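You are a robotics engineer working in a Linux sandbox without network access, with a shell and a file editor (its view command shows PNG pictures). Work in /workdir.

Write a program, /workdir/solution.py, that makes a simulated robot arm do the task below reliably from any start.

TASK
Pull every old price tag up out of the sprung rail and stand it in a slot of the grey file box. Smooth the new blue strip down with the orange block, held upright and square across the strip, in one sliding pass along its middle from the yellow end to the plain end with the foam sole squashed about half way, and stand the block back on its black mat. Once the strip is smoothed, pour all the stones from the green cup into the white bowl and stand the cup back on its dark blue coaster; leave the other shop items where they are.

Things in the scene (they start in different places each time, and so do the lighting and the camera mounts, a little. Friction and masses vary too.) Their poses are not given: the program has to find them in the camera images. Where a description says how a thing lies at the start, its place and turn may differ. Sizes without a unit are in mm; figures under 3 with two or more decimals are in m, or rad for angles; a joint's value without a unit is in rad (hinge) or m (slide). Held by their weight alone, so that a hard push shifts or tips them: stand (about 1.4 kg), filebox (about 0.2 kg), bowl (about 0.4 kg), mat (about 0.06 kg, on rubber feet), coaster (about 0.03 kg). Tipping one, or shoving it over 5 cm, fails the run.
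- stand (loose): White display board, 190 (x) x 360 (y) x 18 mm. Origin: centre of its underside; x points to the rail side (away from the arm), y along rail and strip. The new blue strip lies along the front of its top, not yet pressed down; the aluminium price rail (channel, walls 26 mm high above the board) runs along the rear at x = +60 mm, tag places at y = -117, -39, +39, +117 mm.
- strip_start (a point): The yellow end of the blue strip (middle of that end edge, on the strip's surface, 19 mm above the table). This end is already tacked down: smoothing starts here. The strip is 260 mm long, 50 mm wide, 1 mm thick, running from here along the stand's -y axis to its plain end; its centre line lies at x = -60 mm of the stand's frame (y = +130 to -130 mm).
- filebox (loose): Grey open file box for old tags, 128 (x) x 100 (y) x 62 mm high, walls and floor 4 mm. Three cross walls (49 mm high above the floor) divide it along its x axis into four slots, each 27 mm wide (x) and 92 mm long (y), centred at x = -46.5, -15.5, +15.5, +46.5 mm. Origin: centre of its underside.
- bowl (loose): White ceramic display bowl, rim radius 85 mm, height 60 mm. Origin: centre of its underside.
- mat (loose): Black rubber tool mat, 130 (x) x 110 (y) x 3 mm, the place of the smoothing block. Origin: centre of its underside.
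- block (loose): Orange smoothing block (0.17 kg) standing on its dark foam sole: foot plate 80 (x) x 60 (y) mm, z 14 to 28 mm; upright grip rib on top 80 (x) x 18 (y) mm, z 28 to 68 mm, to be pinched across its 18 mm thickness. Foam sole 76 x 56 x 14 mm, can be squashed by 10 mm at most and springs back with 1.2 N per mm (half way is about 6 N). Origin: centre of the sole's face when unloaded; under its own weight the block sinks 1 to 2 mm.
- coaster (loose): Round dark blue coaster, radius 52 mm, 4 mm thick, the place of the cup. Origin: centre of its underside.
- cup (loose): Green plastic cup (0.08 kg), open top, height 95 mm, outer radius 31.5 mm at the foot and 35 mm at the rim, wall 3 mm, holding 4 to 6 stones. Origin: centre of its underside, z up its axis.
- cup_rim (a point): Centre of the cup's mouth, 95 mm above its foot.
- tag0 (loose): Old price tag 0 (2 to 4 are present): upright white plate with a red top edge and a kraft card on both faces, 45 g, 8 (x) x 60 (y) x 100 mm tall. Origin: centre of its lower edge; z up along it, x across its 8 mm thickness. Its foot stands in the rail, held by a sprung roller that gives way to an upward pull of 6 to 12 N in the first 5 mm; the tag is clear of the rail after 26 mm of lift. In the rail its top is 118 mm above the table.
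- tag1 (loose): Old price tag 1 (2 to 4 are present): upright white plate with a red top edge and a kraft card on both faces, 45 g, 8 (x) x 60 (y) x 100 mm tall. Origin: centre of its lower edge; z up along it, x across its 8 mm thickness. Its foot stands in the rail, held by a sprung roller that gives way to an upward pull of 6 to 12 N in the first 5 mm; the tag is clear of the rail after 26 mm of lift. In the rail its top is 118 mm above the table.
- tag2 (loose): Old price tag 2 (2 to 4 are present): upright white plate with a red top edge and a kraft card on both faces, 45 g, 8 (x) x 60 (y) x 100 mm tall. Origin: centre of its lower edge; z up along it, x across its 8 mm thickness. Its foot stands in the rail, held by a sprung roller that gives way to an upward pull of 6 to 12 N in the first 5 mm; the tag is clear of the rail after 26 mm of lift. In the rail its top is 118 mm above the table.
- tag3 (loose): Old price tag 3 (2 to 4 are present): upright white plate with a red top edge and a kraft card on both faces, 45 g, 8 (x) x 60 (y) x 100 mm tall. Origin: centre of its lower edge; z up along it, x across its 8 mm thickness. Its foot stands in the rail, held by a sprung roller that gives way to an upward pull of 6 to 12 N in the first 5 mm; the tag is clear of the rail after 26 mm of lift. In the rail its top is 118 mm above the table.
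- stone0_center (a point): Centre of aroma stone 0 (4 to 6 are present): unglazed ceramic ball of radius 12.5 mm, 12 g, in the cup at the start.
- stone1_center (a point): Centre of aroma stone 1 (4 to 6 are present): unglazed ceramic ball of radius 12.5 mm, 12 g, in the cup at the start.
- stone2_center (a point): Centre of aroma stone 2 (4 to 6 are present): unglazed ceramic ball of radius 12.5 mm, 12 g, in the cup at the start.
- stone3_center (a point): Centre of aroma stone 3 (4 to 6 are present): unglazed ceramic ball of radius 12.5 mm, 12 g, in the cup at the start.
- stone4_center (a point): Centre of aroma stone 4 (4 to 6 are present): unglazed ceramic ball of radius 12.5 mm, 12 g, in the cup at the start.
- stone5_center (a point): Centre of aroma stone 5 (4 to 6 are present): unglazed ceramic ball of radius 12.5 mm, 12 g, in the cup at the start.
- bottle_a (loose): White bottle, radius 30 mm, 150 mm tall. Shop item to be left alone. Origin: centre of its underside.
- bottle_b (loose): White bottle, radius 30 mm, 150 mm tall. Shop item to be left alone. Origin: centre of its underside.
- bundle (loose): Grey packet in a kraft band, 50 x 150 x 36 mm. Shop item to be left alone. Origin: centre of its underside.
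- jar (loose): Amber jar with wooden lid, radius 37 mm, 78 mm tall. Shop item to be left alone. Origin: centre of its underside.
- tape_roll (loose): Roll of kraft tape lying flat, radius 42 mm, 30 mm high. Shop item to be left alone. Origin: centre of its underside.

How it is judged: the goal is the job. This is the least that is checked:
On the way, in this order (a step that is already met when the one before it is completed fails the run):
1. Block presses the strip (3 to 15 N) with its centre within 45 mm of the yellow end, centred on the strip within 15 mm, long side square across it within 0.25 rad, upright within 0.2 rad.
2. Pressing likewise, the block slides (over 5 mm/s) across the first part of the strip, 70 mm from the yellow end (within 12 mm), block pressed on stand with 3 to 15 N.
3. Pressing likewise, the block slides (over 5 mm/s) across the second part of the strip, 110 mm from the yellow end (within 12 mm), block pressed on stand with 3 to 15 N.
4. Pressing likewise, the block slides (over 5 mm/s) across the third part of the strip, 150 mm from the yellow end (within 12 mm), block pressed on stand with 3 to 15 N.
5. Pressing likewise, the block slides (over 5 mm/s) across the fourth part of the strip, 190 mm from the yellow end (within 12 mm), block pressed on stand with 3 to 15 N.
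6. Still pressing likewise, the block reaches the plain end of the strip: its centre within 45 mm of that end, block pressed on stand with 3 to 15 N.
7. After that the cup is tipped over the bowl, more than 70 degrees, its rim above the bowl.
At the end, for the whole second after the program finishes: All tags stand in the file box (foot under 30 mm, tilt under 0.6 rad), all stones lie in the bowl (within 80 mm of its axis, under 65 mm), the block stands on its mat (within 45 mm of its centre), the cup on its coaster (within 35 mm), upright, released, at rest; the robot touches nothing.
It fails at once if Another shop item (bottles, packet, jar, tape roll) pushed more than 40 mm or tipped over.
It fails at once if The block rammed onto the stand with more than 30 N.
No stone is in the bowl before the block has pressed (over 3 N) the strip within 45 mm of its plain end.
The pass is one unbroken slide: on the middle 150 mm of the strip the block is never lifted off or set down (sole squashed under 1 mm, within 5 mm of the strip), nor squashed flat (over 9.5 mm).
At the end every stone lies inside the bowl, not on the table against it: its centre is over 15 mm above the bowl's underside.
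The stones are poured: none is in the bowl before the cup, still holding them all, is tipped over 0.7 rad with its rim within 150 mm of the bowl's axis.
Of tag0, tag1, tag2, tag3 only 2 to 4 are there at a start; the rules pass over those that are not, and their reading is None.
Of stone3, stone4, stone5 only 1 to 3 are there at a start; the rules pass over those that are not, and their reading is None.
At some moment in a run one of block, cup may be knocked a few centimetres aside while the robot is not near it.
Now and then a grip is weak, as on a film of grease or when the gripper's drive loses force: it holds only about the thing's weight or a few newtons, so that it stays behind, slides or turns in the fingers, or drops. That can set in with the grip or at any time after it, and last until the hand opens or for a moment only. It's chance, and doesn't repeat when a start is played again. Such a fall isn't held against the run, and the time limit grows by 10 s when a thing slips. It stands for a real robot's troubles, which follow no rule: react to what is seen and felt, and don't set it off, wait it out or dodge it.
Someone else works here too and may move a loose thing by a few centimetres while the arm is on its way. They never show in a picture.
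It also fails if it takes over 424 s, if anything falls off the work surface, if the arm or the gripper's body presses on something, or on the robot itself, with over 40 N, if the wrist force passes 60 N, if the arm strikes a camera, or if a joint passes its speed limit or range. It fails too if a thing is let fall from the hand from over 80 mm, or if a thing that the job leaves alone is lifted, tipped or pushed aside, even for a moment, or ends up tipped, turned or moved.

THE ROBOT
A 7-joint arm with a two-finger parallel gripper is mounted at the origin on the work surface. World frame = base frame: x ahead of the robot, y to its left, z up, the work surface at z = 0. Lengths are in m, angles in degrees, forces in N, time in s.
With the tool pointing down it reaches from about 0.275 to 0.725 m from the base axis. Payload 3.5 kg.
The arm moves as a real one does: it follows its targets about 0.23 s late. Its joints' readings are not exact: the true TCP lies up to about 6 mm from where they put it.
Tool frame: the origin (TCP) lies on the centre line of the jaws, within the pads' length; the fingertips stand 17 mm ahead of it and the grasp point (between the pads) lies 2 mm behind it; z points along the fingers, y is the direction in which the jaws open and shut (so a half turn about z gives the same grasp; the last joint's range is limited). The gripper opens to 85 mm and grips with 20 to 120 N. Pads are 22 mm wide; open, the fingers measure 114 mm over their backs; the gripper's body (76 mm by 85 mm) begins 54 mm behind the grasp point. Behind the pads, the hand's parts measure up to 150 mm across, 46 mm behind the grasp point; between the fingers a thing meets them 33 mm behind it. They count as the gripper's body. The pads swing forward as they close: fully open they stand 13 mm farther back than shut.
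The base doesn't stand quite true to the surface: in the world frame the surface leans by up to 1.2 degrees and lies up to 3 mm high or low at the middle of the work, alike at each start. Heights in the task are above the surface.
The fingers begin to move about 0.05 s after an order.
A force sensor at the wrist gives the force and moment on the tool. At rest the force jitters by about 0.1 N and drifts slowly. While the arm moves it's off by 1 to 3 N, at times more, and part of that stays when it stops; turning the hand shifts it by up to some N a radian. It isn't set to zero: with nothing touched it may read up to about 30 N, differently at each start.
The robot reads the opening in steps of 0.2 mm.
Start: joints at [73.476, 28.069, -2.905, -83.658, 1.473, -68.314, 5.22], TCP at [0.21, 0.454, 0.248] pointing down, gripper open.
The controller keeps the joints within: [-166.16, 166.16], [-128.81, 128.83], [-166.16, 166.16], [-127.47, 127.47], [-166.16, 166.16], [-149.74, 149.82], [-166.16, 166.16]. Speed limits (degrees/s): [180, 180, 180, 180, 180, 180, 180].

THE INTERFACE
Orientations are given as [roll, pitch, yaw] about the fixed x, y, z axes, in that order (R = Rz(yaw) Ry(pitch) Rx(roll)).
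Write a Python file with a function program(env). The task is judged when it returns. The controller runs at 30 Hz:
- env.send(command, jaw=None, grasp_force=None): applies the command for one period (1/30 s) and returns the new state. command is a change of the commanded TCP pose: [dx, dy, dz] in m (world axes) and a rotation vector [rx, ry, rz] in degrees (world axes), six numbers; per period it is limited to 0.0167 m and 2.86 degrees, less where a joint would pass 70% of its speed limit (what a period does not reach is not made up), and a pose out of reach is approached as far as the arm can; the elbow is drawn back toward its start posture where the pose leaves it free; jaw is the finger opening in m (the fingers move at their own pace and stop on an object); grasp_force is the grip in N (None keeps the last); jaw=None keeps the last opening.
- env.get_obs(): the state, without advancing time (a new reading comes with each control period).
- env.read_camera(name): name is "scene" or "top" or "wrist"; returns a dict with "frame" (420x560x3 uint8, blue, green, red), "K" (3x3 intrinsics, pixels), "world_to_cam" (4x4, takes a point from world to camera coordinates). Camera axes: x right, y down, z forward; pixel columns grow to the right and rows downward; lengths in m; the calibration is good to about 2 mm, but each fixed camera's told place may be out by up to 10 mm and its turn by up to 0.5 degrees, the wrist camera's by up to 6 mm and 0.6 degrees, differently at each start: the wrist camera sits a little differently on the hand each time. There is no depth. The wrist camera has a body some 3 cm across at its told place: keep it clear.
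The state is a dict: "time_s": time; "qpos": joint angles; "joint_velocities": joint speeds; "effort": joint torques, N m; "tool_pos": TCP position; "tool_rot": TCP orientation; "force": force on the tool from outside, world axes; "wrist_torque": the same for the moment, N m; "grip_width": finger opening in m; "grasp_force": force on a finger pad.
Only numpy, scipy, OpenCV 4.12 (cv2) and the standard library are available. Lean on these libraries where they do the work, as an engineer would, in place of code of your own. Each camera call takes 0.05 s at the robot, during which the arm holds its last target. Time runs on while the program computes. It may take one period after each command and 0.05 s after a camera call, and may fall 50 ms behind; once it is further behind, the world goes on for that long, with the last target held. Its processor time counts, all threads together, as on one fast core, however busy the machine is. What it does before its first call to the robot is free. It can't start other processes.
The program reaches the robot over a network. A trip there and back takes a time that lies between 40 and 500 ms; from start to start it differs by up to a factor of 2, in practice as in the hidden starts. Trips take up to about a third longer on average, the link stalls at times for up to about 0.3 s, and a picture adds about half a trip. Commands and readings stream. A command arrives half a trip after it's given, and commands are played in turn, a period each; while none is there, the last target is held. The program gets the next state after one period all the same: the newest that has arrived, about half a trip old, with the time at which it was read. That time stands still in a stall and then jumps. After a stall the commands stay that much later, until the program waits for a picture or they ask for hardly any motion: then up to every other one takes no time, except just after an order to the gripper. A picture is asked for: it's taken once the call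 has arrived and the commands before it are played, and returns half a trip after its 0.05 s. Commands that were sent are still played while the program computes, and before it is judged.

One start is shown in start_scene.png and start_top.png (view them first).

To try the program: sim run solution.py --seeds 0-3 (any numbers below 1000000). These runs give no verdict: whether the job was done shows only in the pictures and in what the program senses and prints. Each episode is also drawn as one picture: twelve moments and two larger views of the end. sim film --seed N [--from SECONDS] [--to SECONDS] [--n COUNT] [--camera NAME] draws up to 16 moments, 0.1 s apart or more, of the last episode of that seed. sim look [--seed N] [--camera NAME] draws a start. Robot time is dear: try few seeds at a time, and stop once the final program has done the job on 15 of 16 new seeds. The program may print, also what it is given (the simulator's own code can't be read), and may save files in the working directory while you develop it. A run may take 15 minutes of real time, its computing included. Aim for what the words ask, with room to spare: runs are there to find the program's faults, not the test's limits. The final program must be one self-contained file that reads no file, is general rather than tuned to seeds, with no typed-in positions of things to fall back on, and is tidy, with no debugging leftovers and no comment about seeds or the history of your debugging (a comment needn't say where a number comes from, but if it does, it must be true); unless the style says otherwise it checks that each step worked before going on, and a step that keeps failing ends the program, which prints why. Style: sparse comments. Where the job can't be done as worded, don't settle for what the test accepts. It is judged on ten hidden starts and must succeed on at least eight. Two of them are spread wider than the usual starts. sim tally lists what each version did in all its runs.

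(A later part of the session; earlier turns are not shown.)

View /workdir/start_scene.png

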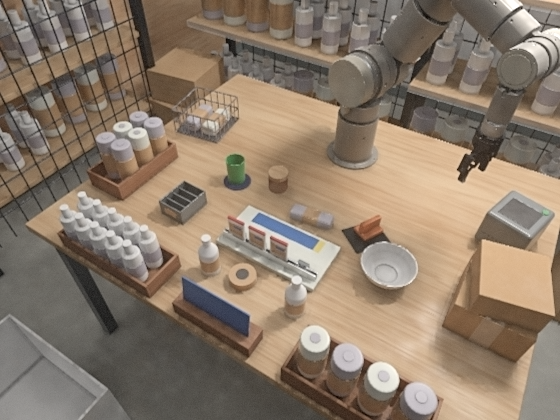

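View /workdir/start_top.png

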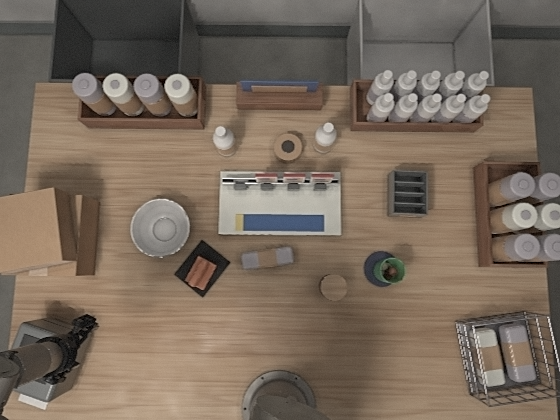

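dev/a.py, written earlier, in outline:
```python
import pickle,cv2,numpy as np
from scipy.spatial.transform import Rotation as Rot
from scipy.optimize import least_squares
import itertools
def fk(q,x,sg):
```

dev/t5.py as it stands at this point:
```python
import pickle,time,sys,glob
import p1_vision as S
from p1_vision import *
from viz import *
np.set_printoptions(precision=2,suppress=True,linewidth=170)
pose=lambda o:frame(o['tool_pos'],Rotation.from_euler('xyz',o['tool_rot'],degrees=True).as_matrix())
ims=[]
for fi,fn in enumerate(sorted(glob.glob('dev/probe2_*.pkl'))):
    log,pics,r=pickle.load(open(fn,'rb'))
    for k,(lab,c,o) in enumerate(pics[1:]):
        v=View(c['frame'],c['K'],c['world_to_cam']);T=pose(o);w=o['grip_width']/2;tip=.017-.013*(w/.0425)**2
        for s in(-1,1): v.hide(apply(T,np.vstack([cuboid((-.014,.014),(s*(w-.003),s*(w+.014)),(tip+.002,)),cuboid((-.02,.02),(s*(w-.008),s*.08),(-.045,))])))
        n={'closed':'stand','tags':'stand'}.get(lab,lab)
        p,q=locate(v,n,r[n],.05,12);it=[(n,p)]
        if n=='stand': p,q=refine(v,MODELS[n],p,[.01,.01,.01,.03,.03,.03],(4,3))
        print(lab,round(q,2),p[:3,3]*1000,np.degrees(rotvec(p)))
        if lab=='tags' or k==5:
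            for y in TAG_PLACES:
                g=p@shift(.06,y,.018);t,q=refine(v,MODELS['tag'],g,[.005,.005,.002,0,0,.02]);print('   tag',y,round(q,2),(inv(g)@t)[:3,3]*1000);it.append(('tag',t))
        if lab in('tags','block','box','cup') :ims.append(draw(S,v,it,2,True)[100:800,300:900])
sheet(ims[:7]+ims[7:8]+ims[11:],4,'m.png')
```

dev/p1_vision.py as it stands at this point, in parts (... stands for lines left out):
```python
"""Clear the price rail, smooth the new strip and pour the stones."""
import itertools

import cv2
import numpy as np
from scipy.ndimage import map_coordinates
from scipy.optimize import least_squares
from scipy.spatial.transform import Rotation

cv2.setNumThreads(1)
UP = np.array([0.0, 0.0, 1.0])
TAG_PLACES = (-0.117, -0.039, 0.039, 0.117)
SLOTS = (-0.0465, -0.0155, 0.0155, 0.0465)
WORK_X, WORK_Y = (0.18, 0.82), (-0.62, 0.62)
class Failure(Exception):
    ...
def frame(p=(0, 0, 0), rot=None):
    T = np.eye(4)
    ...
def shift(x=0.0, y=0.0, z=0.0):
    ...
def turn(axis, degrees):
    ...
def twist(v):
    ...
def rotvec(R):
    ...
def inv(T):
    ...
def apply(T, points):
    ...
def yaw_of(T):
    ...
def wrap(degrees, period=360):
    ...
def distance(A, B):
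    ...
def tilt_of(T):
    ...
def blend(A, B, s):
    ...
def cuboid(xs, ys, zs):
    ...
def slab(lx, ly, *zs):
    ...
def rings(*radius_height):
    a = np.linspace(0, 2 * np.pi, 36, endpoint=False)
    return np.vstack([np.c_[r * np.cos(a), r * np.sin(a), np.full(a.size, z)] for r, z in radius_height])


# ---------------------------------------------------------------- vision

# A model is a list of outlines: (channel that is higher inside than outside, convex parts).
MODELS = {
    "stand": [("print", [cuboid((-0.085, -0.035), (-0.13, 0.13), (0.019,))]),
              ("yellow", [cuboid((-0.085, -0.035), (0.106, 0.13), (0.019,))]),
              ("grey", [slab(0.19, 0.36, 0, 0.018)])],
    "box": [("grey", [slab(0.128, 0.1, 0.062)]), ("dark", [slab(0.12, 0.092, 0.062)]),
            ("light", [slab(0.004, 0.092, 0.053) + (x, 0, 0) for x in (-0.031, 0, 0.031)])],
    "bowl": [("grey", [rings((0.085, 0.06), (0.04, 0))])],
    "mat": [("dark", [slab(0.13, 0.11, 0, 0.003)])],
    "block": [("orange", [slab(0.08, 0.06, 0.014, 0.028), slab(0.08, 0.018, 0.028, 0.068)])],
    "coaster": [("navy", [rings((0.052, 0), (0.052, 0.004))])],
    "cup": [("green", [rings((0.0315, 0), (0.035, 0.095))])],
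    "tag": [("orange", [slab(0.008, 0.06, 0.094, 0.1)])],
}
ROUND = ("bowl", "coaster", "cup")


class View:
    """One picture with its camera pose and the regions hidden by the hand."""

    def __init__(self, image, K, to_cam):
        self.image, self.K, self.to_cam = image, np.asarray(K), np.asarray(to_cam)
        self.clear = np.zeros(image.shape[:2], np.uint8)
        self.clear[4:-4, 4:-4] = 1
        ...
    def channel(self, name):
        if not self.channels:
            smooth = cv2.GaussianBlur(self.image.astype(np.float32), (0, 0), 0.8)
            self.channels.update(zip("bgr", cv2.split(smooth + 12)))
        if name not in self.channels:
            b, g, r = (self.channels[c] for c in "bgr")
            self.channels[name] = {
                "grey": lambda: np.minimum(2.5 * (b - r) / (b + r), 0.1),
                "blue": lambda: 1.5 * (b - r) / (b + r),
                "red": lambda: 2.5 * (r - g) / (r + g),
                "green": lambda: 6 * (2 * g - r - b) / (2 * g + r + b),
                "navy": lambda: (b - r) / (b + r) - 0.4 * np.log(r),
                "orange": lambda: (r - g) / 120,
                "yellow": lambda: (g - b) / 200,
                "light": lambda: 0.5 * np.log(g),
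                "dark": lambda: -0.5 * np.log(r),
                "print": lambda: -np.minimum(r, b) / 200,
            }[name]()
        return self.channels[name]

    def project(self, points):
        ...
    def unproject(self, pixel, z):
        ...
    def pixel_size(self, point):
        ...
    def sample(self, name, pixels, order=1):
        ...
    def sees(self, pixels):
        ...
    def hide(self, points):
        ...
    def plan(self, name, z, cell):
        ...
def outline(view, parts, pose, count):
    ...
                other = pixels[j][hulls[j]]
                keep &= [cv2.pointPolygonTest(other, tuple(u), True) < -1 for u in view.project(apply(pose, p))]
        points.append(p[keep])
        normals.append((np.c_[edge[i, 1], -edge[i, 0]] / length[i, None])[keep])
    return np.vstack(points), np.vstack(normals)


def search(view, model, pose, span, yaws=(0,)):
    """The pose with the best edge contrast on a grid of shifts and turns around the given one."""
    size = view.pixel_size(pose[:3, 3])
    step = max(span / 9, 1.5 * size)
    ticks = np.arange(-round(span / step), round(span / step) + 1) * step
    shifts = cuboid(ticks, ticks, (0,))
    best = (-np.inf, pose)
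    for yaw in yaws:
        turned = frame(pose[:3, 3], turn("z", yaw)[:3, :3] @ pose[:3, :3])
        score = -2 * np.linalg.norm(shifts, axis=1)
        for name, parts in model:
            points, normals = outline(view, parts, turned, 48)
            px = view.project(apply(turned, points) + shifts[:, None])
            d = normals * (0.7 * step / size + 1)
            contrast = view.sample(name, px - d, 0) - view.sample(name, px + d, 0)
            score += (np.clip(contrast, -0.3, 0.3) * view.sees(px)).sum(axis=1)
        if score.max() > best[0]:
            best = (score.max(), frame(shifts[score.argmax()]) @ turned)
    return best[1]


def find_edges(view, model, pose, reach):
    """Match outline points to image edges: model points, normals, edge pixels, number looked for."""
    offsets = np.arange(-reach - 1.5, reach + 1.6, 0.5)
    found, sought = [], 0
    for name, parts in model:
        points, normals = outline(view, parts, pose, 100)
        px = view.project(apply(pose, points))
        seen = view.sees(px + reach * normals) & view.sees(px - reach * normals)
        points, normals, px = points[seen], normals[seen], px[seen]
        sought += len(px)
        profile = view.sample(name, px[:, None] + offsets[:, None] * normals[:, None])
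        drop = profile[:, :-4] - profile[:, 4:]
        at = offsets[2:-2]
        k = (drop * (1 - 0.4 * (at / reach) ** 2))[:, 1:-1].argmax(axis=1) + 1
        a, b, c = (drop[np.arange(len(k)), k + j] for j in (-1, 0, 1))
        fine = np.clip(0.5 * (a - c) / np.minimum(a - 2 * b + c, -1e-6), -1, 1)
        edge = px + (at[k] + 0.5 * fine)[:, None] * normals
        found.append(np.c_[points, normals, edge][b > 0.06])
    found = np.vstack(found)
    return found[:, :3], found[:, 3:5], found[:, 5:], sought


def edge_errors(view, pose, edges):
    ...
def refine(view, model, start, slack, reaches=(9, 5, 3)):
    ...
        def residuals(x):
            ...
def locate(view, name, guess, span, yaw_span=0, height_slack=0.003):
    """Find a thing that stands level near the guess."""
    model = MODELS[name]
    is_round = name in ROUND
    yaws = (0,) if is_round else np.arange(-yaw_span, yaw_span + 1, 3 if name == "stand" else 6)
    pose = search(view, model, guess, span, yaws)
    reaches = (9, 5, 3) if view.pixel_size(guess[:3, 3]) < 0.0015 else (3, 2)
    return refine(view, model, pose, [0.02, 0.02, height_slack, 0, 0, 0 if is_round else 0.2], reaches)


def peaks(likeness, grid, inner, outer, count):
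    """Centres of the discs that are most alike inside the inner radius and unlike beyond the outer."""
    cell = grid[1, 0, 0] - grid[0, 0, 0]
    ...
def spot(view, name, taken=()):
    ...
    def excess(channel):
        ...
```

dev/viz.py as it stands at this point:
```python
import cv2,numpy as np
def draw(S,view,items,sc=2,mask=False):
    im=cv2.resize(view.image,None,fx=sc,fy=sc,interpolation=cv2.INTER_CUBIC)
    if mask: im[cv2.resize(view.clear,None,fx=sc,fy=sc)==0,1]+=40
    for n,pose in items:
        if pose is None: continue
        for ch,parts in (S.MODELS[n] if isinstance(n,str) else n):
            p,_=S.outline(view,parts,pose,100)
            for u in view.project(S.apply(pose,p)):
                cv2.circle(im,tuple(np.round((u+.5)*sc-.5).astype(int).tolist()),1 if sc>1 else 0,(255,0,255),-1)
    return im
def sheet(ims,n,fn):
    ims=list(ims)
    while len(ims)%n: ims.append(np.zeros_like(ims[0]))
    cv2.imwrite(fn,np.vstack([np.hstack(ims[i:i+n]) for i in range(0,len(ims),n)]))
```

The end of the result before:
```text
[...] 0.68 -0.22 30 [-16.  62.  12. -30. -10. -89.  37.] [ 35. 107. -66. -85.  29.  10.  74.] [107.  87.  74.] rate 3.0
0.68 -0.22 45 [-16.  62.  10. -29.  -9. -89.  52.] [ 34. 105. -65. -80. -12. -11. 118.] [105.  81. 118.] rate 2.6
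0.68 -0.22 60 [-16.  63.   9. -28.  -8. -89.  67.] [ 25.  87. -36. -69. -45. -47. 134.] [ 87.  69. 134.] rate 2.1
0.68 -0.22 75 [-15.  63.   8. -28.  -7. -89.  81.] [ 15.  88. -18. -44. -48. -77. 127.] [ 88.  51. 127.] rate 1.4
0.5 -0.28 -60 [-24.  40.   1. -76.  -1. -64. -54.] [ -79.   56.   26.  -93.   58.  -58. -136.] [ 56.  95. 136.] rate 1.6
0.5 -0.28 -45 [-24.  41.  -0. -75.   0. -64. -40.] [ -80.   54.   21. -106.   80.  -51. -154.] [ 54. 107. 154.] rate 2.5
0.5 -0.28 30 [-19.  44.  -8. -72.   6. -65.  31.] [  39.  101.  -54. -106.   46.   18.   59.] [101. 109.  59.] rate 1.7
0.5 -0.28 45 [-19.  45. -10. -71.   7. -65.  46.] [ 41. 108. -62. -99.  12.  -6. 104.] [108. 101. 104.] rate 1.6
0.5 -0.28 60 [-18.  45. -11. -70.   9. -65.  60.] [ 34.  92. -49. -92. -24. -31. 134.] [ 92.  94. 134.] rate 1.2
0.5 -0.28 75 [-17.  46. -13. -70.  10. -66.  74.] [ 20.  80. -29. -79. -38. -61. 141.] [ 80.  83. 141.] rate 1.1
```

```bash
cd /workdir; python3 - <<'E'
s=open('dev/p1_vision.py').read()
s=s.replace("import itertools\n","import itertools\nfrom collections import deque\n")
a=s.index('# A model is a list');b=s.index('class View')
s=s[:a]+'''# A model is a list of outlines: (channel that is higher inside than outside, convex parts, weight).
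MODELS = {
    "stand": [("shade", [cuboid((-0.085, -0.035), (-0.13, 0.1075), (0.019,))], 1.4),
              ("yellow", [cuboid((-0.085, -0.035), (0.1075, 0.13), (0.019,))], 0.25),
              ("grey", [slab(0.19, 0.36, 0, 0.017)], 0.7)],
    "box": [("grey", [slab(0.128, 0.1, 0.062)], 1), ("dark", [slab(0.12, 0.092, 0.062)], 0.7),
            ("light", [slab(0.004, 0.092, 0.053) + (x, 0, 0) for x in (-0.031, 0, 0.031)], 0.3)],
    "bowl": [("grey", [rings((0.085, 0.06), (0.04, 0))], 1)],
    "mat": [("dark", [slab(0.13, 0.11, 0, 0.003)], 1)],
    "block": [("orange", [slab(0.08, 0.06, 0.014, 0.028), slab(0.078, 0.018, 0.028, 0.067)], 1)],
    "coaster": [("navy", [rings((0.052, 0), (0.052, 0.004))], 1)],
    "cup": [("green", [rings((0.0315, 0), (0.035, 0.095))], 1)],
    "tag": [("orange", [slab(0.008, 0.06, 0.094, 0.1)], 1)],
}
BODIES = {
    "tag": [slab(0.013, 0.066, -0.003, 0.103)],
    "block": [slab(0.086, 0.066, 0, 0.03), slab(0.086, 0.024, 0.03, 0.071)],
    "cup": [rings((0.036, -0.003), (0.039, 0.098))],
}
ROUND = ("bowl", "coaster", "cup")


'''+s[b:]
s=s.replace('''"print": lambda: -np.minimum(r, b) / 200,''','''"shade": lambda: -(0.3 * r + 0.59 * g + 0.11 * b) / 150,''')
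a=s.index('def search(');b=s.index('def find_edges')
s=s[:a]+'''def contrast(view, model, pose, step, shifts=np.zeros((1, 3))):
    """Edge contrast along the outline for each shift of the pose, tolerant to errors of about one step."""
    gap = 0.7 * step / view.pixel_size(pose[:3, 3]) + 1
    score = np.zeros(len(shifts))
    for name, parts, weight in model:
        points, normals = outline(view, parts, pose, int(48 * weight))
        px = view.project(apply(pose, points) + shifts[:, None])
        drop = view.sample(name, px - gap * normals, 0) - view.sample(name, px + gap * normals, 0)
        score += (np.clip(drop, -0.3, 0.3) * view.sees(px)).sum(axis=1)
    return score


def search(view, model, pose, span, yaws, count):
    """The best distinct poses on a grid of shifts and turns around the given one."""
    step = max(span / 12, 1.5 * view.pixel_size(pose[:3, 3]))
    ticks = np.arange(-round(span / step), round(span / step) + 1) * step
    shifts = cuboid(ticks, ticks, (0,))
    turned = [pose @ turn("z", yaw) for yaw in yaws]
    scores = np.array([contrast(view, model, T, step, shifts) for T in turned])
    scores -= 2 * np.linalg.norm(shifts, axis=1)
    for _ in range(count):
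        i, j = np.unravel_index(scores.argmax(), scores.shape)
        yield frame(shifts[j]) @ turned[i]
        scores[:, np.linalg.norm(shifts - shifts[j], axis=1) < 0.015] = -np.inf


'''+s[b:]
s=s.replace('''    for name, parts in model:
        points, normals = outline(view, parts, pose, 100)''','''    for name, parts, weight in model:
        points, normals = outline(view, parts, pose, int(100 * weight))''')
a=s.index('    pose = search(view, model, guess');b=s.index('def peaks')
s=s[:a]+'''    reaches = (9, 5, 3) if view.pixel_size(guess[:3, 3]) < 0.0015 else (3, 2)
    slack = [0.02, 0.02, height_slack, 0, 0, 0 if is_round else 0.2]
    starts = search(view, model, guess, span, yaws, 3 if name == "box" else 1)
    return max((refine(view, model, start, slack, reaches) for start in starts), key=lambda fit: fit[1])


'''+s[b:]
s=s.replace('''"""Clear the price rail, smooth the new strip and pour the stones."""''','''"""File the old price tags, smooth the new strip and pour the stones into the bowl.

Poses are 4x4 matrices in the base frame; lengths in m, angles in degrees.
"""''')
open('dev/p1_vision.py','w').write(s)
s=open('dev/viz.py').read().replace("for ch,parts in","for ch,parts,_w in");open('dev/viz.py','w').write(s)
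E
cat > dev/p2_arm.py <<'E'


# ---------------------------------------------------------------- arm

RATE = 30
REACH = 0.732
TRAVEL_HEIGHT = 0.2
DOWN = turn("x", 180)
LINKS = ((0, 0, 0.3448), (0, 0, 0), (0, 0.1194, 0.4166), (0, -0.0994, 0), (0, 0, 0.3312), (0, -0.076, 0), (0, 0, 0))
AXES = np.array([(0, 0, 1), (0, 1, 0), (0, 0, 1), (0, -1, 0), (0, 0, 1), (0, -1, 0), (0, 0, 1)])
WRIST_TO_TCP = 0.3441


def forward(joints):
    T = np.eye(4)
    for link, axis, angle in zip(LINKS, AXES, np.radians(joints)):
        T = T @ twist(np.r_[link, axis * angle])
    return T @ twist((0, 0, WRIST_TO_TCP, 0, 0, np.pi))


def stretch(tool):
    """Distance from the shoulder to the wrist."""
    return np.linalg.norm(tool[:3, 3] - WRIST_TO_TCP * tool[:3, 2] - LINKS[0])


def azimuth(T):
    return np.degrees(np.arctan2(T[1, 3], T[0, 3]))


def lean_and_heading(tool):
    """Split a tool orientation into a lean from the vertical and a heading the last joint can reach."""
    axis = np.cross(-UP, tool[:3, 2])
    lean = axis / (np.linalg.norm(axis) + 1e-12) * np.arccos(np.clip(-tool[2, 2], -1, 1))
    heading = yaw_of(twist(np.r_[0, 0, 0, -lean]) @ tool)
    return lean, azimuth(tool) + wrap(heading - azimuth(tool))


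def strain(tool):
    """How awkward a tool pose is for the arm; zero if it is comfortable."""
    twisted = abs(lean_and_heading(tool)[1] - azimuth(tool))
    return 1000 * max(0, stretch(tool) - 0.715, 0.38 - stretch(tool)) + 2 * max(0, twisted - 125)


def drawn_in(tool):
    """The pose moved toward the base until it is within reach."""
    inward = frame(-0.003 * np.r_[tool[:2, 3], 0] / np.linalg.norm(tool[:2, 3]))
    for _ in range(80):
        if stretch(tool) <= REACH:
            break
        tool = inward @ tool
    return tool


def leaned_in(tool, pivot):
    """The pose swung about a point below it until it is within easy reach."""
    tangent = np.cross(pivot, UP) / np.linalg.norm(pivot[:2])
    swing = frame(pivot) @ twist(np.r_[0, 0, 0, 0.02 * tangent]) @ frame(-pivot)
    for _ in range(25):
        if stretch(tool) <= REACH - 0.015:
            break
        tool = swing @ tool
    return tool


def at_height(tool, z):
    return shift(z=z - tool[2, 3]) @ tool


class Arm:
    """Streams smooth motions and takes pictures with the hand masked out."""

    def __init__(self, env):
        self.env = env
        self.states = deque([env.get_obs()], maxlen=RATE)
        self.goal = self.home = self.pose()
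        self.moved_at = -np.inf
        self.lag = 0.7
        self.mount_error = np.eye(4)
        self.mount = inv(self.home) @ inv(env.read_camera("wrist")["world_to_cam"])

    @property
    def time(self):
        return self.states[-1]["time_s"]

    @property
    def width(self):
        return self.states[-1]["grip_width"]

    def pose(self, age=0):
        state = self.states[-1 - age]
        return frame(state["tool_pos"], Rotation.from_euler("xyz", state["tool_rot"], degrees=True).as_matrix())

    def recent(self, key, count):
        return np.array([state[key] for state in list(self.states)[-count:]])

    def force(self, count=8):
        return self.recent("force", count).mean(axis=0)

    def step(self, target=None, **gripper):
        command = np.zeros(6)
        if target is not None:
            command = np.r_[target[:3, 3] - self.goal[:3, 3], np.degrees(rotvec(target @ inv(self.goal)))]
            self.goal = target
        self.states.append(self.env.send(command, **gripper))
        if target is not None or gripper:
            self.moved_at = self.time

    def wait(self, seconds):
        for _ in range(int(seconds * RATE)):
            self.step()

    def settle(self):
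        """Wait until the readings show the outcome of all commands and the hand is still."""
        for _ in range(3 * RATE):
            if (self.time > self.moved_at + self.lag and np.ptp(self.recent("time_s", 4)) > 0.07
                    and np.ptp(self.recent("tool_pos", 4), axis=0).max() < 0.0004
                    and np.ptp(self.recent("grip_width", 4)) < 0.0005):
                return
            self.step()

    def follow(self, path, seconds, stop=None):
        """Run along path(0..1) with soft ends; returns False if stop() cut it short."""
        count = max(int(seconds * RATE), 8)
        t = (np.arange(count) + 0.5) / count
        pace = np.sin(np.pi / 2 * np.minimum(np.minimum(t, 1 - t) * count / min(18, count / 2), 1)) ** 2
        for s in np.cumsum(pace) / pace.sum():
            self.step(path(s))
            if stop and stop():
                return False
        return True

    def move(self, target, speed=0.25, stop=None, spin=60):
        start = self.goal
        (lean0, heading0), (lean1, heading1) = lean_and_heading(start), lean_and_heading(target)

        def path(s):
            p = start[:3, 3] + s * (target[:3, 3] - start[:3, 3])
            nearest = min(0.34, np.linalg.norm(start[:2, 3]), np.linalg.norm(target[:2, 3]))
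            p[:2] *= max(1, nearest / np.linalg.norm(p[:2]))
            return twist(np.r_[p, lean0 + s * (lean1 - lean0)]) @ turn("z", heading0 + s * (heading1 - heading0)) @ DOWN

        angle = np.hypot(heading1 - heading0, 1.5 * np.degrees(np.linalg.norm(lean1 - lean0)))
        seconds = max(distance(start, target) / speed, angle / spin)
        return self.follow(path, seconds + min(0.6, 0.3 + seconds), stop)

    def travel(self, target, height=TRAVEL_HEIGHT, stop=None):
        """Move to the target, crossing the table no lower than the given height."""
        route = [target]
        if np.linalg.norm(target[:2, 3] - self.goal[:2, 3]) > 0.03:
            if self.goal[2, 3] < height - 0.012:
                route.insert(0, drawn_in(at_height(self.goal, height)))
            if target[2, 3] < height - 0.012:
                route.insert(-1, drawn_in(at_height(target, height)))
        return all(self.move(pose, stop=stop) for pose in route)

    def arrive(self):
        """Settle in free space and make up whatever the controller fell short by."""
        for _ in range(3):
            self.settle()
            target, self.goal = self.goal, self.pose()
            if distance(target, self.goal) < 0.004 and np.linalg.norm(rotvec(target @ inv(self.goal))) < 0.03:
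                return
            self.move(target, 0.1, spin=30)
        raise Failure(f"the arm cannot reach {np.round(target[:3, 3], 3)}")

    def feel(self, target, speed, limit):
        """Move without turning; stop and give way if the force changes by more than the limit."""
        rest = self.force()

        def bumped():
            return np.linalg.norm(self.force(3) - rest) > limit

        if self.move(target, speed, bumped):
            self.settle()
            if not bumped():
                return True
        self.move(self.pose(3))
        self.settle()
        return False

    def touch_down(self, depth, force):
        """Creep down until something pushes back with the given force, then rest there."""
        rest = self.force()
        for _ in range(int(depth / 0.0001)):
            self.step(shift(z=-0.0001) @ self.goal)
            if self.force(3)[2] - rest[2] > force:
                self.step(at_height(self.goal, self.pose(1)[2, 3]))
                self.settle()
                return True
        self.settle()
        return self.force()[2] - rest[2] > force

    def grip(self, force):
        self.step(jaw=0.0, grasp_force=force)
        self.settle()
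        return self.width

    def open(self, width):
        self.step(jaw=width)
        self.settle()

    def picture(self, camera):
        asked = self.time
        shot = self.env.read_camera(camera)
        self.states.append(self.env.get_obs())
        self.lag += 0.3 * (np.clip(self.time - asked + 0.15, 0.5, 1.2) - self.lag)
        return View(shot["frame"], shot["K"], shot["world_to_cam"])

    def look(self, free=True):
        """A wrist picture taken at rest."""
        self.arrive() if free else self.settle()
        view = self.picture("wrist")
        view.tool, view.joints = inv(self.mount @ view.to_cam), self.states[-1]["qpos"]
        view.to_cam = inv(self.mount_error) @ view.to_cam
        half = self.width / 2
        tip = 0.019 - 0.013 * (half / 0.0425) ** 2
        for side in (-1, 1):
            pad = cuboid((-0.014, 0.014), (side * (half - 0.002), side * (half + 0.014)), (tip,))
            linkage = cuboid((-0.02, 0.02), (side * (half - 0.006), side * 0.08), (-0.045,))
            view.hide(apply(view.tool, np.vstack([pad, linkage])))
        return view


def adjust(views, stand, mount_slack, joint_slack):
    """Fit the stand, the camera's seat and the joint offsets to several wrist views at once."""
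    slack = np.r_[[0.02] * 3, [0.03] * 3, mount_slack, [joint_slack] * 7] + 1e-9

    def residuals(x):
        d = x * slack
        errors = []
        for view, edges in views:
            sag = forward(view.joints + d[12:]) @ inv(forward(view.joints))
            seen = inv(view.to_cam) @ inv(twist(d[6:12])) @ view.to_cam @ inv(sag) @ stand @ twist(d[:6])
            errors.append(edge_errors(view, seen, edges))
        return np.r_[np.concatenate(errors), x]

    fit = least_squares(residuals, np.zeros(19), loss="soft_l1", f_scale=0.7, ftol=1e-4)
    d = fit.x * slack
    return stand @ twist(d[:6]), twist(d[6:12]), np.median(np.abs(fit.fun[:-19]))
E
cat > dev/p3_job.py <<'E'


# ---------------------------------------------------------------- the job

ATTEMPTS = 4
BASE_HEIGHT = {"block": 0.002, "cup": 0.004}
FOOTPRINT = {"stand": (0.2, 0.37), "bowl": (0.15, 0.15), "mat": (0.13, 0.11), "box": (0.13, 0.1)}
THICKNESS = {"tag": (0.005, 0.011), "block": (0.014, 0.022), "cup": (0.058, 0.074)}
TAG_LEAN = 8
PRESS_FORCE = 6.0
FOAM_STIFFNESS = 1200
CUP_GRIP_LEAN = 42
CUP_GRIP_HEIGHT = 0.082
POUR_ANGLE = 110


class Slip(Exception):
    """The thing in the hand was lost or has shifted too far."""


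class Job:
    def __init__(self, env):
        self.arm = Arm(env)
        self.table = np.eye(4)
        self.at = {}
        self.held = self.in_hand = None

    def say(self, text):
        print(f"{self.arm.time:6.1f} s  {text}")

    def run(self):
        self.survey()
        self.calibrate()
        self.file_tags()
        self.smooth_strip()
        self.pour_stones()

    # ---- seeing

    def on_table(self, pose, height=0.0):
        local = inv(self.table) @ pose
        return self.table @ shift(local[0, 3], local[1, 3], height) @ turn("z", yaw_of(local))

    def survey(self, names=("stand", "cup", "block", "bowl", "mat", "box", "coaster")):
        """Find things with the overhead camera, the arm out of its way."""
        if distance(self.arm.goal, self.arm.home) > 0.01:
            self.arm.travel(self.arm.home, self.arm.home[2, 3])
            self.arm.arrive()
        for name in names:
            taken = [(self.at[other], size) for other, size in FOOTPRINT.items()
                     if other in self.at and other != name and name not in BASE_HEIGHT]
            for _ in range(ATTEMPTS):
                if name == names[0] or _:
                    view = self.arm.picture("top")
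                pose, quality = spot(view, name, taken)
                if quality > 0.2:
                    self.at[name] = self.on_table(pose, BASE_HEIGHT.get(name, 0))
                    break
            else:
                raise Failure(f"the overhead camera does not show the {name}")

    def look(self):
        """A wrist picture with the held thing checked and masked out."""
        view = self.arm.look()
        if self.held:
            self.check_grip(view)
            for part in BODIES[self.held]:
                view.hide(apply(view.tool @ self.in_hand, part))
        return view

    def see(self, view, name):
        """Update a thing's pose from a wrist view; returns how far it moved, or None if it is not seen."""
        known = self.at[name]
        guess = self.on_table(known, BASE_HEIGHT.get(name, 0))
        pose, support = locate(view, name, guess, 0.06, 12 if name == "stand" else 30)
        if support < 0.5:
            return None
        self.at[name] = pose
        return np.linalg.norm((pose - known)[:2, 3]) + 0.05 * np.linalg.norm(rotvec(pose @ inv(known)))

    def approach(self, name, station, height=TRAVEL_HEIGHT, tolerance=0.02):
        """Go to station(pose of the thing) and look, until the thing is where it was expected."""
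        for _ in range(ATTEMPTS + 1):
            self.arm.travel(station(self.at[name]), height, self.dropped)
            view = self.look()
            moved = self.see(view, name)
            if moved is None:
                moved = self.see(self.look(), name)
            if moved is None:
                self.say(f"lost sight of the {name}")
                self.survey([name])
            elif moved < tolerance:
                return view
        raise Failure(f"cannot get a steady view of the {name}")

    def calibrate(self):
        """Learn the wrist camera's seat and the table's lean from views of the stand."""
        stations = [(0, 0.24, 90, 0, 0), (0, 0.24, -90, 0, 0), (0, 0.2, 0, -20, 0), (0, 0.2, 0, 0, -20),
                    (0, 0.24, 0, 0, 0), (0.09, 0.14, 0, 0, 0), (-0.09, 0.14, 0, 0, 0)]
        model = MODELS["stand"]
        for _ in range(ATTEMPTS):
            views = []
            for y, z, heading, roll, pitch in stations:
                station = shift(-0.055, y, z) @ turn("xy", (roll, pitch)) @ turn("z", heading) @ DOWN
                before = self.at["stand"]
                view = self.approach("stand", lambda stand: drawn_in(stand @ station), 0.14, 0.03)
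                if views and distance(before, self.at["stand"]) > 0.02:
                    break
                pose = refine(view, model, self.at["stand"], [0.01] * 3 + [0.03] * 3, (4, 3))[0]
                views.append((view, find_edges(view, model, pose, 3)))
            else:
                _, seat, error = adjust(views, self.at["stand"], [0.004] * 3 + [0.007] * 3, 0.25)
                if error < 0.6:
                    self.arm.mount_error = seat
                    for view, _ in views:
                        view.to_cam = inv(seat) @ view.to_cam
                    self.table = adjust(views, self.at["stand"], [0] * 6, 0)[0]
                    self.at = {name: self.on_table(pose, BASE_HEIGHT.get(name, 0)) for name, pose in self.at.items()}
                    self.say(f"camera calibrated to {error:.2f} px")
                    return
        raise Failure("the wrist views of the stand do not agree")

    # ---- holding

    def take(self, name, pose, force):
        """Close the fingers on a thing at the given pose."""
        self.arm.grip(force)
        self.held, self.in_hand = name, inv(self.arm.pose()) @ pose
        if self.dropped():
            raise Slip(f"the fingers missed the {name}")

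    def let_go(self, width, rise):
        self.held = None
        self.arm.open(width)
        self.arm.move(drawn_in(shift(z=rise) @ self.arm.goal), 0.1)

    def dropped(self):
        return bool(self.held) and not THICKNESS[self.held][0] < self.arm.width < THICKNESS[self.held][1]

    def tool_for(self, pose):
        return pose @ inv(self.in_hand)

    def check_grip(self, view):
        """Measure how the held thing sits between the fingers."""
        if self.dropped():
            raise Slip(f"the {self.held} fell out of the hand")
        model = [(channel, [apply(self.in_hand, part) for part in parts], weight)
                 for channel, parts, weight in MODELS[self.held]]
        swings = np.arange(-108, 109, 4) if self.held == "cup" else (0,)
        downs = -view.tool[2, :3] * (1, 0, 1) * np.arange(-0.004, 0.0241, 0.002)[:, None]
        shifts = downs @ view.tool[:3, :3].T
        scores = np.array([contrast(view, model, view.tool @ turn("y", a), 0.002, shifts) - 0.004 * abs(a) for a in swings])
        i, j = np.unravel_index((scores - 20 * np.linalg.norm(downs, axis=1)).argmax(), scores.shape)
        slack = (0.001, 0.001, 0.005, 0, 0, 0.01) if self.held == "tag" else (0.004, 0.001, 0.004, 0.02, 0.1, 0.01)
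        pose, support = refine(view, model, view.tool @ frame(downs[j]) @ turn("y", swings[i]), slack, (8, 4))
        change = inv(view.tool) @ pose
        DEBUG("grip", self.held, round(support, 2), (change[:3, 3] * 1000).round(1), np.degrees(rotvec(change)).round(1))
        if support > 0.4 and (np.linalg.norm(change[:3, 3]) > 0.003 or np.linalg.norm(rotvec(change)) > 0.05):
            self.in_hand = change @ self.in_hand

    def set_down(self, pose, force):
        """Lower the held thing onto its place by touch."""
        arm = self.arm
        if not arm.feel(shift(z=0.005) @ self.tool_for(pose), 0.035, 4):
            return distance(arm.pose() @ self.in_hand, pose) < 0.012
        if self.dropped():
            raise Slip(f"the {self.held} fell out of the hand")
        return arm.touch_down(0.014, force)

    # ---- tags

    def tags_in_rail(self):
        station = shift(-0.02, 0, 0.21) @ turn("y", -18) @ DOWN
        view = self.approach("stand", lambda stand: drawn_in(stand @ station))
        return [y for y in TAG_PLACES if self.see_tag(view, y) is not None]

    def see_tag(self, view, y):
        pose, support = refine(view, MODELS["tag"], self.at["stand"] @ shift(0.06, y, 0.018),
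                               (0.003, 0.006, 0.003, 0, 0, 0.01))
        return pose if support > 0.4 else None

    def slot_pose(self, box, slot, flip, lift=0.0):
        """A tag in a slot, leaning toward the arm so that it leaves the next slot free."""
        outward = 0 if box[:2, 0] @ box[:2, 3] > 0 else 180
        return box @ turn("z", outward) @ shift(SLOTS[slot], 0, 0.004 + lift) @ turn("y", -TAG_LEAN) @ turn("z", flip)

    def plan_tag(self, tag, slot):
        """The grip and the way round in the slot that strain the arm least."""
        options = []
        for heading, lean, flip in itertools.product((90, -90), (0, 8, -8, 16, -16, 24, -24), (0, 180)):
            grip = shift(z=0.09) @ turn("x", lean) @ turn("z", heading) @ DOWN
            pulled = shift(z=0.04) @ tag @ grip
            over_box = self.slot_pose(self.at["box"], slot, flip, 0.115) @ grip
            options.append((2 * strain(pulled) + strain(over_box) + 0.4 * abs(lean) + flip / 90, grip, flip))
        return min(options, key=lambda option: option[0])[1:]

    def pull_tag(self, y, slot):
        arm, place = self.arm, shift(0.06, y, 0.018)
        grip, flip = self.plan_tag(self.at["stand"] @ place, slot)
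        arm.step(jaw=0.034)
        view = self.approach("stand", lambda stand: drawn_in(shift(z=0.05) @ stand @ place @ grip), 0.18, 0.008)
        tag = self.see_tag(view, y)
        if tag is None:
            raise Slip("the tag is not in its place")
        arm.move(drawn_in(shift(z=0.036) @ tag @ grip))
        if not arm.feel(tag @ grip, 0.04, 5):
            raise Slip("the fingers bumped into the tag")
        self.take("tag", tag, 60)
        gripped = self.in_hand
        for rise, speed in ((0.012, 0.012), (0.04, 0.05)):
            arm.feel(shift(z=rise) @ tag @ grip, speed, 30)
            self.check_grip(arm.look(free=False))
            slid = distance(gripped, self.in_hand)
            if slid > 0.006:
                arm.feel(shift(z=slid + 0.001) @ tag @ grip, 0.015, 15)
                raise Slip("the tag stayed behind in the rail")
        return flip

    def stow_tag(self, slot, flip):
        arm = self.arm
        height = self.tool_for(self.slot_pose(self.at["box"], slot, flip, 0.125))[2, 3]
        arm.move(drawn_in(at_height(self.at["stand"] @ shift(-0.04) @ inv(self.at["stand"]) @ arm.goal, height)), stop=self.dropped)
        for _ in range(ATTEMPTS):
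            self.approach("box", lambda box: drawn_in(self.tool_for(self.slot_pose(box, slot, flip, 0.12))), height, 0.008)
            arm.step(grasp_force=25)
            arm.move(self.tool_for(self.slot_pose(self.at["box"], slot, flip, 0.075)), 0.08)
            moved = self.see(self.look(), "box")
            if moved is not None and moved < 0.008:
                arm.move(self.tool_for(self.slot_pose(self.at["box"], slot, flip, 0.066)))
                arm.settle()
                if self.set_down(self.slot_pose(self.at["box"], slot, flip), 1.0):
                    self.let_go(0.017, 0.05)
                    return
            arm.move(drawn_in(at_height(arm.goal, height)), 0.1)
        raise Failure("the tag does not go into its slot")

    def file_tags(self):
        slot = setbacks = 0
        while places := self.tags_in_rail():
            for y in sorted(places, key=lambda y: -y * self.at["box"][1, 3]):
                try:
                    self.stow_tag(slot, self.pull_tag(y, slot))
                    slot += 1
                    self.say(f"tag {slot} filed")
                except Slip as slip:
                    self.say(slip)
                    self.let_go(0.034, 0.05)
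                    setbacks += 1
                    if setbacks > 2 * ATTEMPTS:
                        raise Failure("the tags keep slipping")

    # ---- strip

    def pick_block(self):
        arm = self.arm

        def over(block, z):
            return min((block @ shift(z=z) @ turn("z", heading) @ DOWN for heading in (0, 180)),
                       key=lambda tool: strain(tool) + abs(lean_and_heading(tool)[1]) / 100)

        arm.step(jaw=0.05)
        self.approach("block", lambda block: over(block, 0.19))
        self.approach("block", lambda block: over(block, 0.115), 0.14, 0.008)
        block = self.at["block"]
        arm.move(over(block, 0.095))
        if not arm.feel(over(block, 0.047), 0.04, 6):
            raise Slip("the fingers bumped into the block")
        self.take("block", block, 80)
        arm.move(shift(z=0.015) @ arm.goal, 0.05)
        self.look()

    def on_strip(self, stand, y, z):
        """The tool pose that holds the block square across the strip, its sole z above it."""
        return min((self.tool_for(stand @ shift(-0.06, y, 0.019 + z) @ turn("z", flip)) for flip in (0, 180)),
                   key=lambda tool: -tool[0, 0])

    def slide(self):
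        arm, start, end, speed = self.arm, 0.112, -0.115, 0.025
        self.approach("stand", lambda stand: self.on_strip(stand, 0.03, 0.1), 0.17)
        self.approach("stand", lambda stand: self.on_strip(stand, start, 0.025), 0.07, 0.006)
        stand, z = self.at["stand"], 0.006
        arm.move(self.on_strip(stand, start, z), 0.04)
        arm.settle()
        rest = arm.force()[2]
        for _ in range(12):
            error = PRESS_FORCE - (arm.force(5)[2] - rest)
            if abs(error) < 0.5:
                break
            z -= np.clip(0.9 * error / FOAM_STIFFNESS, -0.004, 0.004)
            arm.move(self.on_strip(stand, start, z), 0.01)
            arm.settle()
        else:
            raise Failure("the block does not come to press on the strip")
        y, pressures, levels = start, [], []
        while y > end:
            y -= min(speed, 0.003 + 0.03 * len(pressures) / RATE, 0.006 + 2 * (y - end)) / RATE
            pressures.append(arm.force(4)[2] - rest)
            z += 0.7 * np.clip(pressures[-1] - PRESS_FORCE, -3, 3) / FOAM_STIFFNESS / RATE
            levels.append(z)
            arm.step(self.on_strip(stand, y, z))
        arm.settle()
        arm.move(self.on_strip(stand, y, z + 0.02), 0.04)
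        arm.settle()
        DEBUG("levels", np.round(levels[::40], 4), "rest drift", arm.force()[2] - rest)
        self.say(f"strip smoothed with {min(pressures):.1f} to {max(pressures):.1f} N")

    def return_block(self):
        def on_mat(mat, z, x=0):
            return min((self.tool_for(mat @ shift(z=0.003 + z) @ turn("z", flip)) for flip in (0, 90, 180, 270)),
                       key=lambda tool: strain(tool) + abs(lean_and_heading(tool)[1]) / 100)

        self.approach("mat", lambda mat: on_mat(mat, 0.11), 0.17)
        self.approach("mat", lambda mat: on_mat(mat, 0.05), 0.12, 0.01)
        self.set_down(on_mat(self.at["mat"], 0) @ self.in_hand, 1.5)
        self.at["block"] = self.arm.pose() @ self.in_hand
        self.let_go(0.05, 0.07)

    def smooth_strip(self):
        self.pick_block()
        self.slide()
        self.return_block()

    # ---- stones

    def cup_heading(self, cup, in_hand):
        """The turn of an upright cup about its axis that leaves the hand most room."""
        def cost(heading):
            tool = cup @ turn("z", heading) @ inv(in_hand)
            behind = (tool @ shift(z=-0.2))[:3, 3]
            crowding = 0
            for name, radius in (("bowl", 0.085), ("box", 0.08), ("block", 0.05)):
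                fingers = apply(tool, [(0, 0.055, 0), (0, -0.055, 0)])
                crowding += max(0, radius + 0.02 - np.linalg.norm((fingers - self.at[name][:3, 3])[:, :2], axis=1).min())
            twisted = abs(lean_and_heading(tool)[1] - azimuth(tool))
            return strain(shift(z=0.1) @ tool) + strain(tool) + 500 * crowding + 30 * abs(behind[1]) + 0.3 * max(0, twisted - 95)

        return min(range(0, 360, 10), key=cost)

    def pick_cup(self):
        arm = self.arm
        grip = shift(z=CUP_GRIP_HEIGHT) @ turn("y", CUP_GRIP_LEAN) @ DOWN
        arm.step(jaw=0.085)
        spin = turn("z", self.cup_heading(self.at["cup"], inv(grip)))
        self.approach("cup", lambda cup: cup @ spin @ shift(z=0.18) @ DOWN)
        self.approach("cup", lambda cup: shift(z=0.055) @ cup @ spin @ grip, 0.16, 0.008)
        cup = self.at["cup"] @ spin
        arm.move(shift(z=0.045) @ cup @ grip)
        arm.settle()
        if not arm.feel(cup @ grip, 0.03, 4):
            raise Slip("the fingers bumped into the cup")
        self.take("cup", cup, 60)
        arm.move(shift(z=0.015) @ arm.goal, 0.04)
        self.look()

    def tipped(self, bowl, angle, lift=0.0, aside=0.0):
        """The tool pose that holds the cup tipped by the angle, its lip just above the middle of the bowl."""
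        heading = azimuth(bowl) + np.copysign(62, bowl[1, 3])
        a = np.radians(angle)
        lip = 0.072 + lift + max(0, min(0.097 * np.cos(a), 0.085 / np.tan(a)))
        mouth = self.on_table(frame(bowl[:3, 3]) @ turn("z", heading)) @ shift(0.005, aside, lip + bowl[2, 3] - self.on_table(bowl)[2, 3])
        return self.tool_for(mouth @ turn("y", -angle) @ shift(0.035, 0, -0.095))

    def pour(self):
        arm = self.arm
        arm.move(at_height(arm.goal, 0.215), 0.12)
        inward = np.copysign(0.08, self.at["bowl"][1, 3])
        self.approach("bowl", lambda bowl: drawn_in(self.tipped(bowl, CUP_GRIP_LEAN, 0.05, inward)), 0.215)
        bowl = self.at["bowl"]
        arm.move(self.tipped(bowl, CUP_GRIP_LEAN + 8, 0.03), 0.12)
        for a, b, seconds in ((50, 68, 1.5), (68, POUR_ANGLE, 6)):
            arm.move(self.tipped(bowl, a), 0.1)
            arm.follow(lambda s: self.tipped(bowl, a + s * (b - a)), seconds)
            self.look()
        arm.wait(1)
        arm.follow(lambda s: self.tipped(bowl, POUR_ANGLE + s * (CUP_GRIP_LEAN - POUR_ANGLE), 0.05 * s), 3.5)
        self.look()

    def return_cup(self):
        spin = turn("z", self.cup_heading(self.at["coaster"], self.in_hand))
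        self.approach("coaster", lambda coaster: self.tool_for(coaster @ spin @ shift(z=0.125)), 0.21)
        self.approach("coaster", lambda coaster: self.tool_for(coaster @ spin @ shift(z=0.04)), 0.15, 0.01)
        self.set_down(self.at["coaster"] @ spin @ shift(z=0.004), 1.2)
        self.at["cup"] = self.on_table(self.arm.pose() @ self.in_hand, 0.004)
        self.let_go(0.085, 0.09)
        self.approach("cup", lambda cup: cup @ turn("z", lean_and_heading(self.arm.goal)[1] - yaw_of(cup)) @ shift(-0.05, z=0.19) @ DOWN)

    def pour_stones(self):
        self.pick_cup()
        self.pour()
        self.return_cup()
        self.approach("bowl", lambda bowl: leaned_in(bowl @ shift(z=0.2) @ DOWN, bowl[:3, 3]))


def DEBUG(*a):
    print("     ", *a)


def program(env):
    job = Job(env)
    try:
        job.run()
        job.say("done")
    except (Failure, Slip) as failure:
        job.say(f"stopped: {failure}")
E
cat > dev/rec.py <<'E'


import pickle, time as _time
_program = program
_see, _picture = Job.see, Arm.picture
REC = {'log': [], 'pics': [], 'fits': [], 'views': []}
def _rsee(self, view, name):
    known = self.at[name]; m = _see(self, view, name)
    REC['fits'].append((len(REC['pics']) - 1, name, self.at[name], m, view.to_cam, np.packbits(view.clear)))
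    if m is None or m > 0.006 and self.arm.time > 35: print('      see', round(self.arm.time, 1), name, m if m is None else round(m * 1000, 1))
    return m
Job.see = _rsee
_look = Arm.look
def _rlook(self, *a, **k):
    v = _look(self, *a, **k); REC['views'].append((len(REC['pics']) - 1, v.to_cam, v.tool, np.packbits(v.clear), JOB[0].held, JOB[0].in_hand, dict(JOB[0].at), JOB[0].table)); return v
Arm.look = _rlook
JOB = []
_init = Job.__init__
def _rinit(self, env): JOB[:] = [self]; _init(self, env)
Job.__init__ = _rinit
class _Env:
    def __init__(s, e): s.e = e
    def get_obs(s): return s.e.get_obs()
    def send(s, c, **k):
        k = HOOK(s.e, k) if 'HOOK' in globals() else k
        o = s.e.send(c, **k); REC['log'].append(o); return o
    def read_camera(s, n):
        c = s.e.read_camera(n); REC['pics'].append((n, c, s.e.get_obs())); return c
def program(env):
    for v in REC.values(): v.clear()
    try: _program(_Env(env))
    finally:
        key = '%03d' % (int(REC['pics'][1][1]['world_to_cam'][0, 3] * 1e6) % 1000)
        print('rec', key); pickle.dump(REC, open('dev/rec/%s.pkl' % key, 'wb'))
E
mkdir -p dev/rec; cat > dev/mk.sh <<'E'
cd /workdir; cat dev/p1_vision.py dev/p2_arm.py dev/p3_job.py > solution.py; cat solution.py dev/rec.py $1 > dev/run.py
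E
sh dev/mk.sh; python3 dev/t5.py | grep box; sim run dev/run.py --seeds 0
```

```text
box 0.79 [562.65 443.65   4.92] [ 0.   -0.   10.89]
box 0.95 [567.   429.38   5.81] [ 0.   -0.   -5.14]
seed 0: ran (218.97 s, 4.24 s of it while the program computed)
  peaks (forces smoothed over 0.04 s; joint_speed as a share of its limit): {'wrist_N': 11.46, 'joint_speed': 0.44}; upsets: ['block knocked at 51.6 s']
  printed:
      22.2 s  camera calibrated to 0.27 px
          grip tag 0.35 [ 0.2  0.7 -0.3] [ 0.  -0.   0.1]
          grip tag 0.35 [ 0.2  0.7 -0.4] [ 0.  -0.   0.1]
          grip tag 0.35 [ 0.3  0.8 -0.3] [ 0.  -0.   0.1]
          see 41.5 box 6.2
          grip tag 0.35 [ 0.3  0.8 -0.3] [ 0.  -0.   0.1]
      51.8 s  tag 1 filed
          grip tag 0.45 [0.2 0.5 5.4] [ 0.  -0.   0.1]
          grip tag 0.45 [-0.3  0.2  1. ] [-0.  0.  0.]
          grip tag 0.45 [-0.4  0.3  1.4] [0. 0. 0.]
          grip tag 0.45 [-0.4  0.3  1.3] [0. 0. 0.]
      77.9 s  tag 2 filed
          grip tag 0.4 [ 0.1  0.2 -0.6] [0. 0. 0.]
          grip tag 0.42 [-1.3  0.6  3.8] [0.  0.  0.1]
          grip tag 0.45 [-1.   0.3  3.5] [ 0. -0.  0.]
          grip tag 0.45 [-0.7  0.2  1.8] [0. 0. 0.]
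     107.3 s  tag 3 filed
          see 115.6 block 10.1
          grip block 1.0 [-1.1 -0.   1.9] [ 0.1  0.5 -0. ]
          grip block 0.91 [0.  0.  2.2] [-0.1  0.3  0.1]
          grip block 0.98 [0.2 0.2 0.4] [ 0.  -2.5 -0. ]
          levels [-0.0048 -0.0047 -0.005  -0.0051 -0.0052 -0.0052 -0.0051 -0.0052] rest drift -0.06684744480399729
     148.4 s  strip smoothed with 5.2 to 7.0 N
          grip block 0.86 [-0.7 -0.1  2.3] [ 0.1 -0.  -0. ]
          see 152.7 mat 7.2
          grip block 1.0 [-0.9 -0.1  2.2] [ 0.1 -0.1 -0. ]
          see 167.0 cup 6.4
          grip cup 1.0 [ 0.3 -0.2 -2.1] [-0. -1.  0.]
          grip cup 1.0 [-1.3 -0.9 -2. ] [ 0.2 -0.3 -0. ]
          see 181.2 bowl 6.1
          grip cup 1.0 [-0.8 -0.3 -1.5] [ 0.1 -1.6  0. ]
          grip cup 0.99 [-0.7 -0.4 -1.5] [ 0.1 -3.3  0. ]
          grip cup 1.0 [-0.2 -0.2 -0.2] [-0.   0.8  0. ]
          grip cup 1.0 [-0.5 -0.2  0.6] [0.  1.2 0. ]
          grip cup 1.0 [ 0.  -0.2  0.5] [-0.4  0.7  0.1]
     217.4 s  done
    rec 148
seed 0 drawn, picture: /workdir/pics/film_4_0.png
1 run
```

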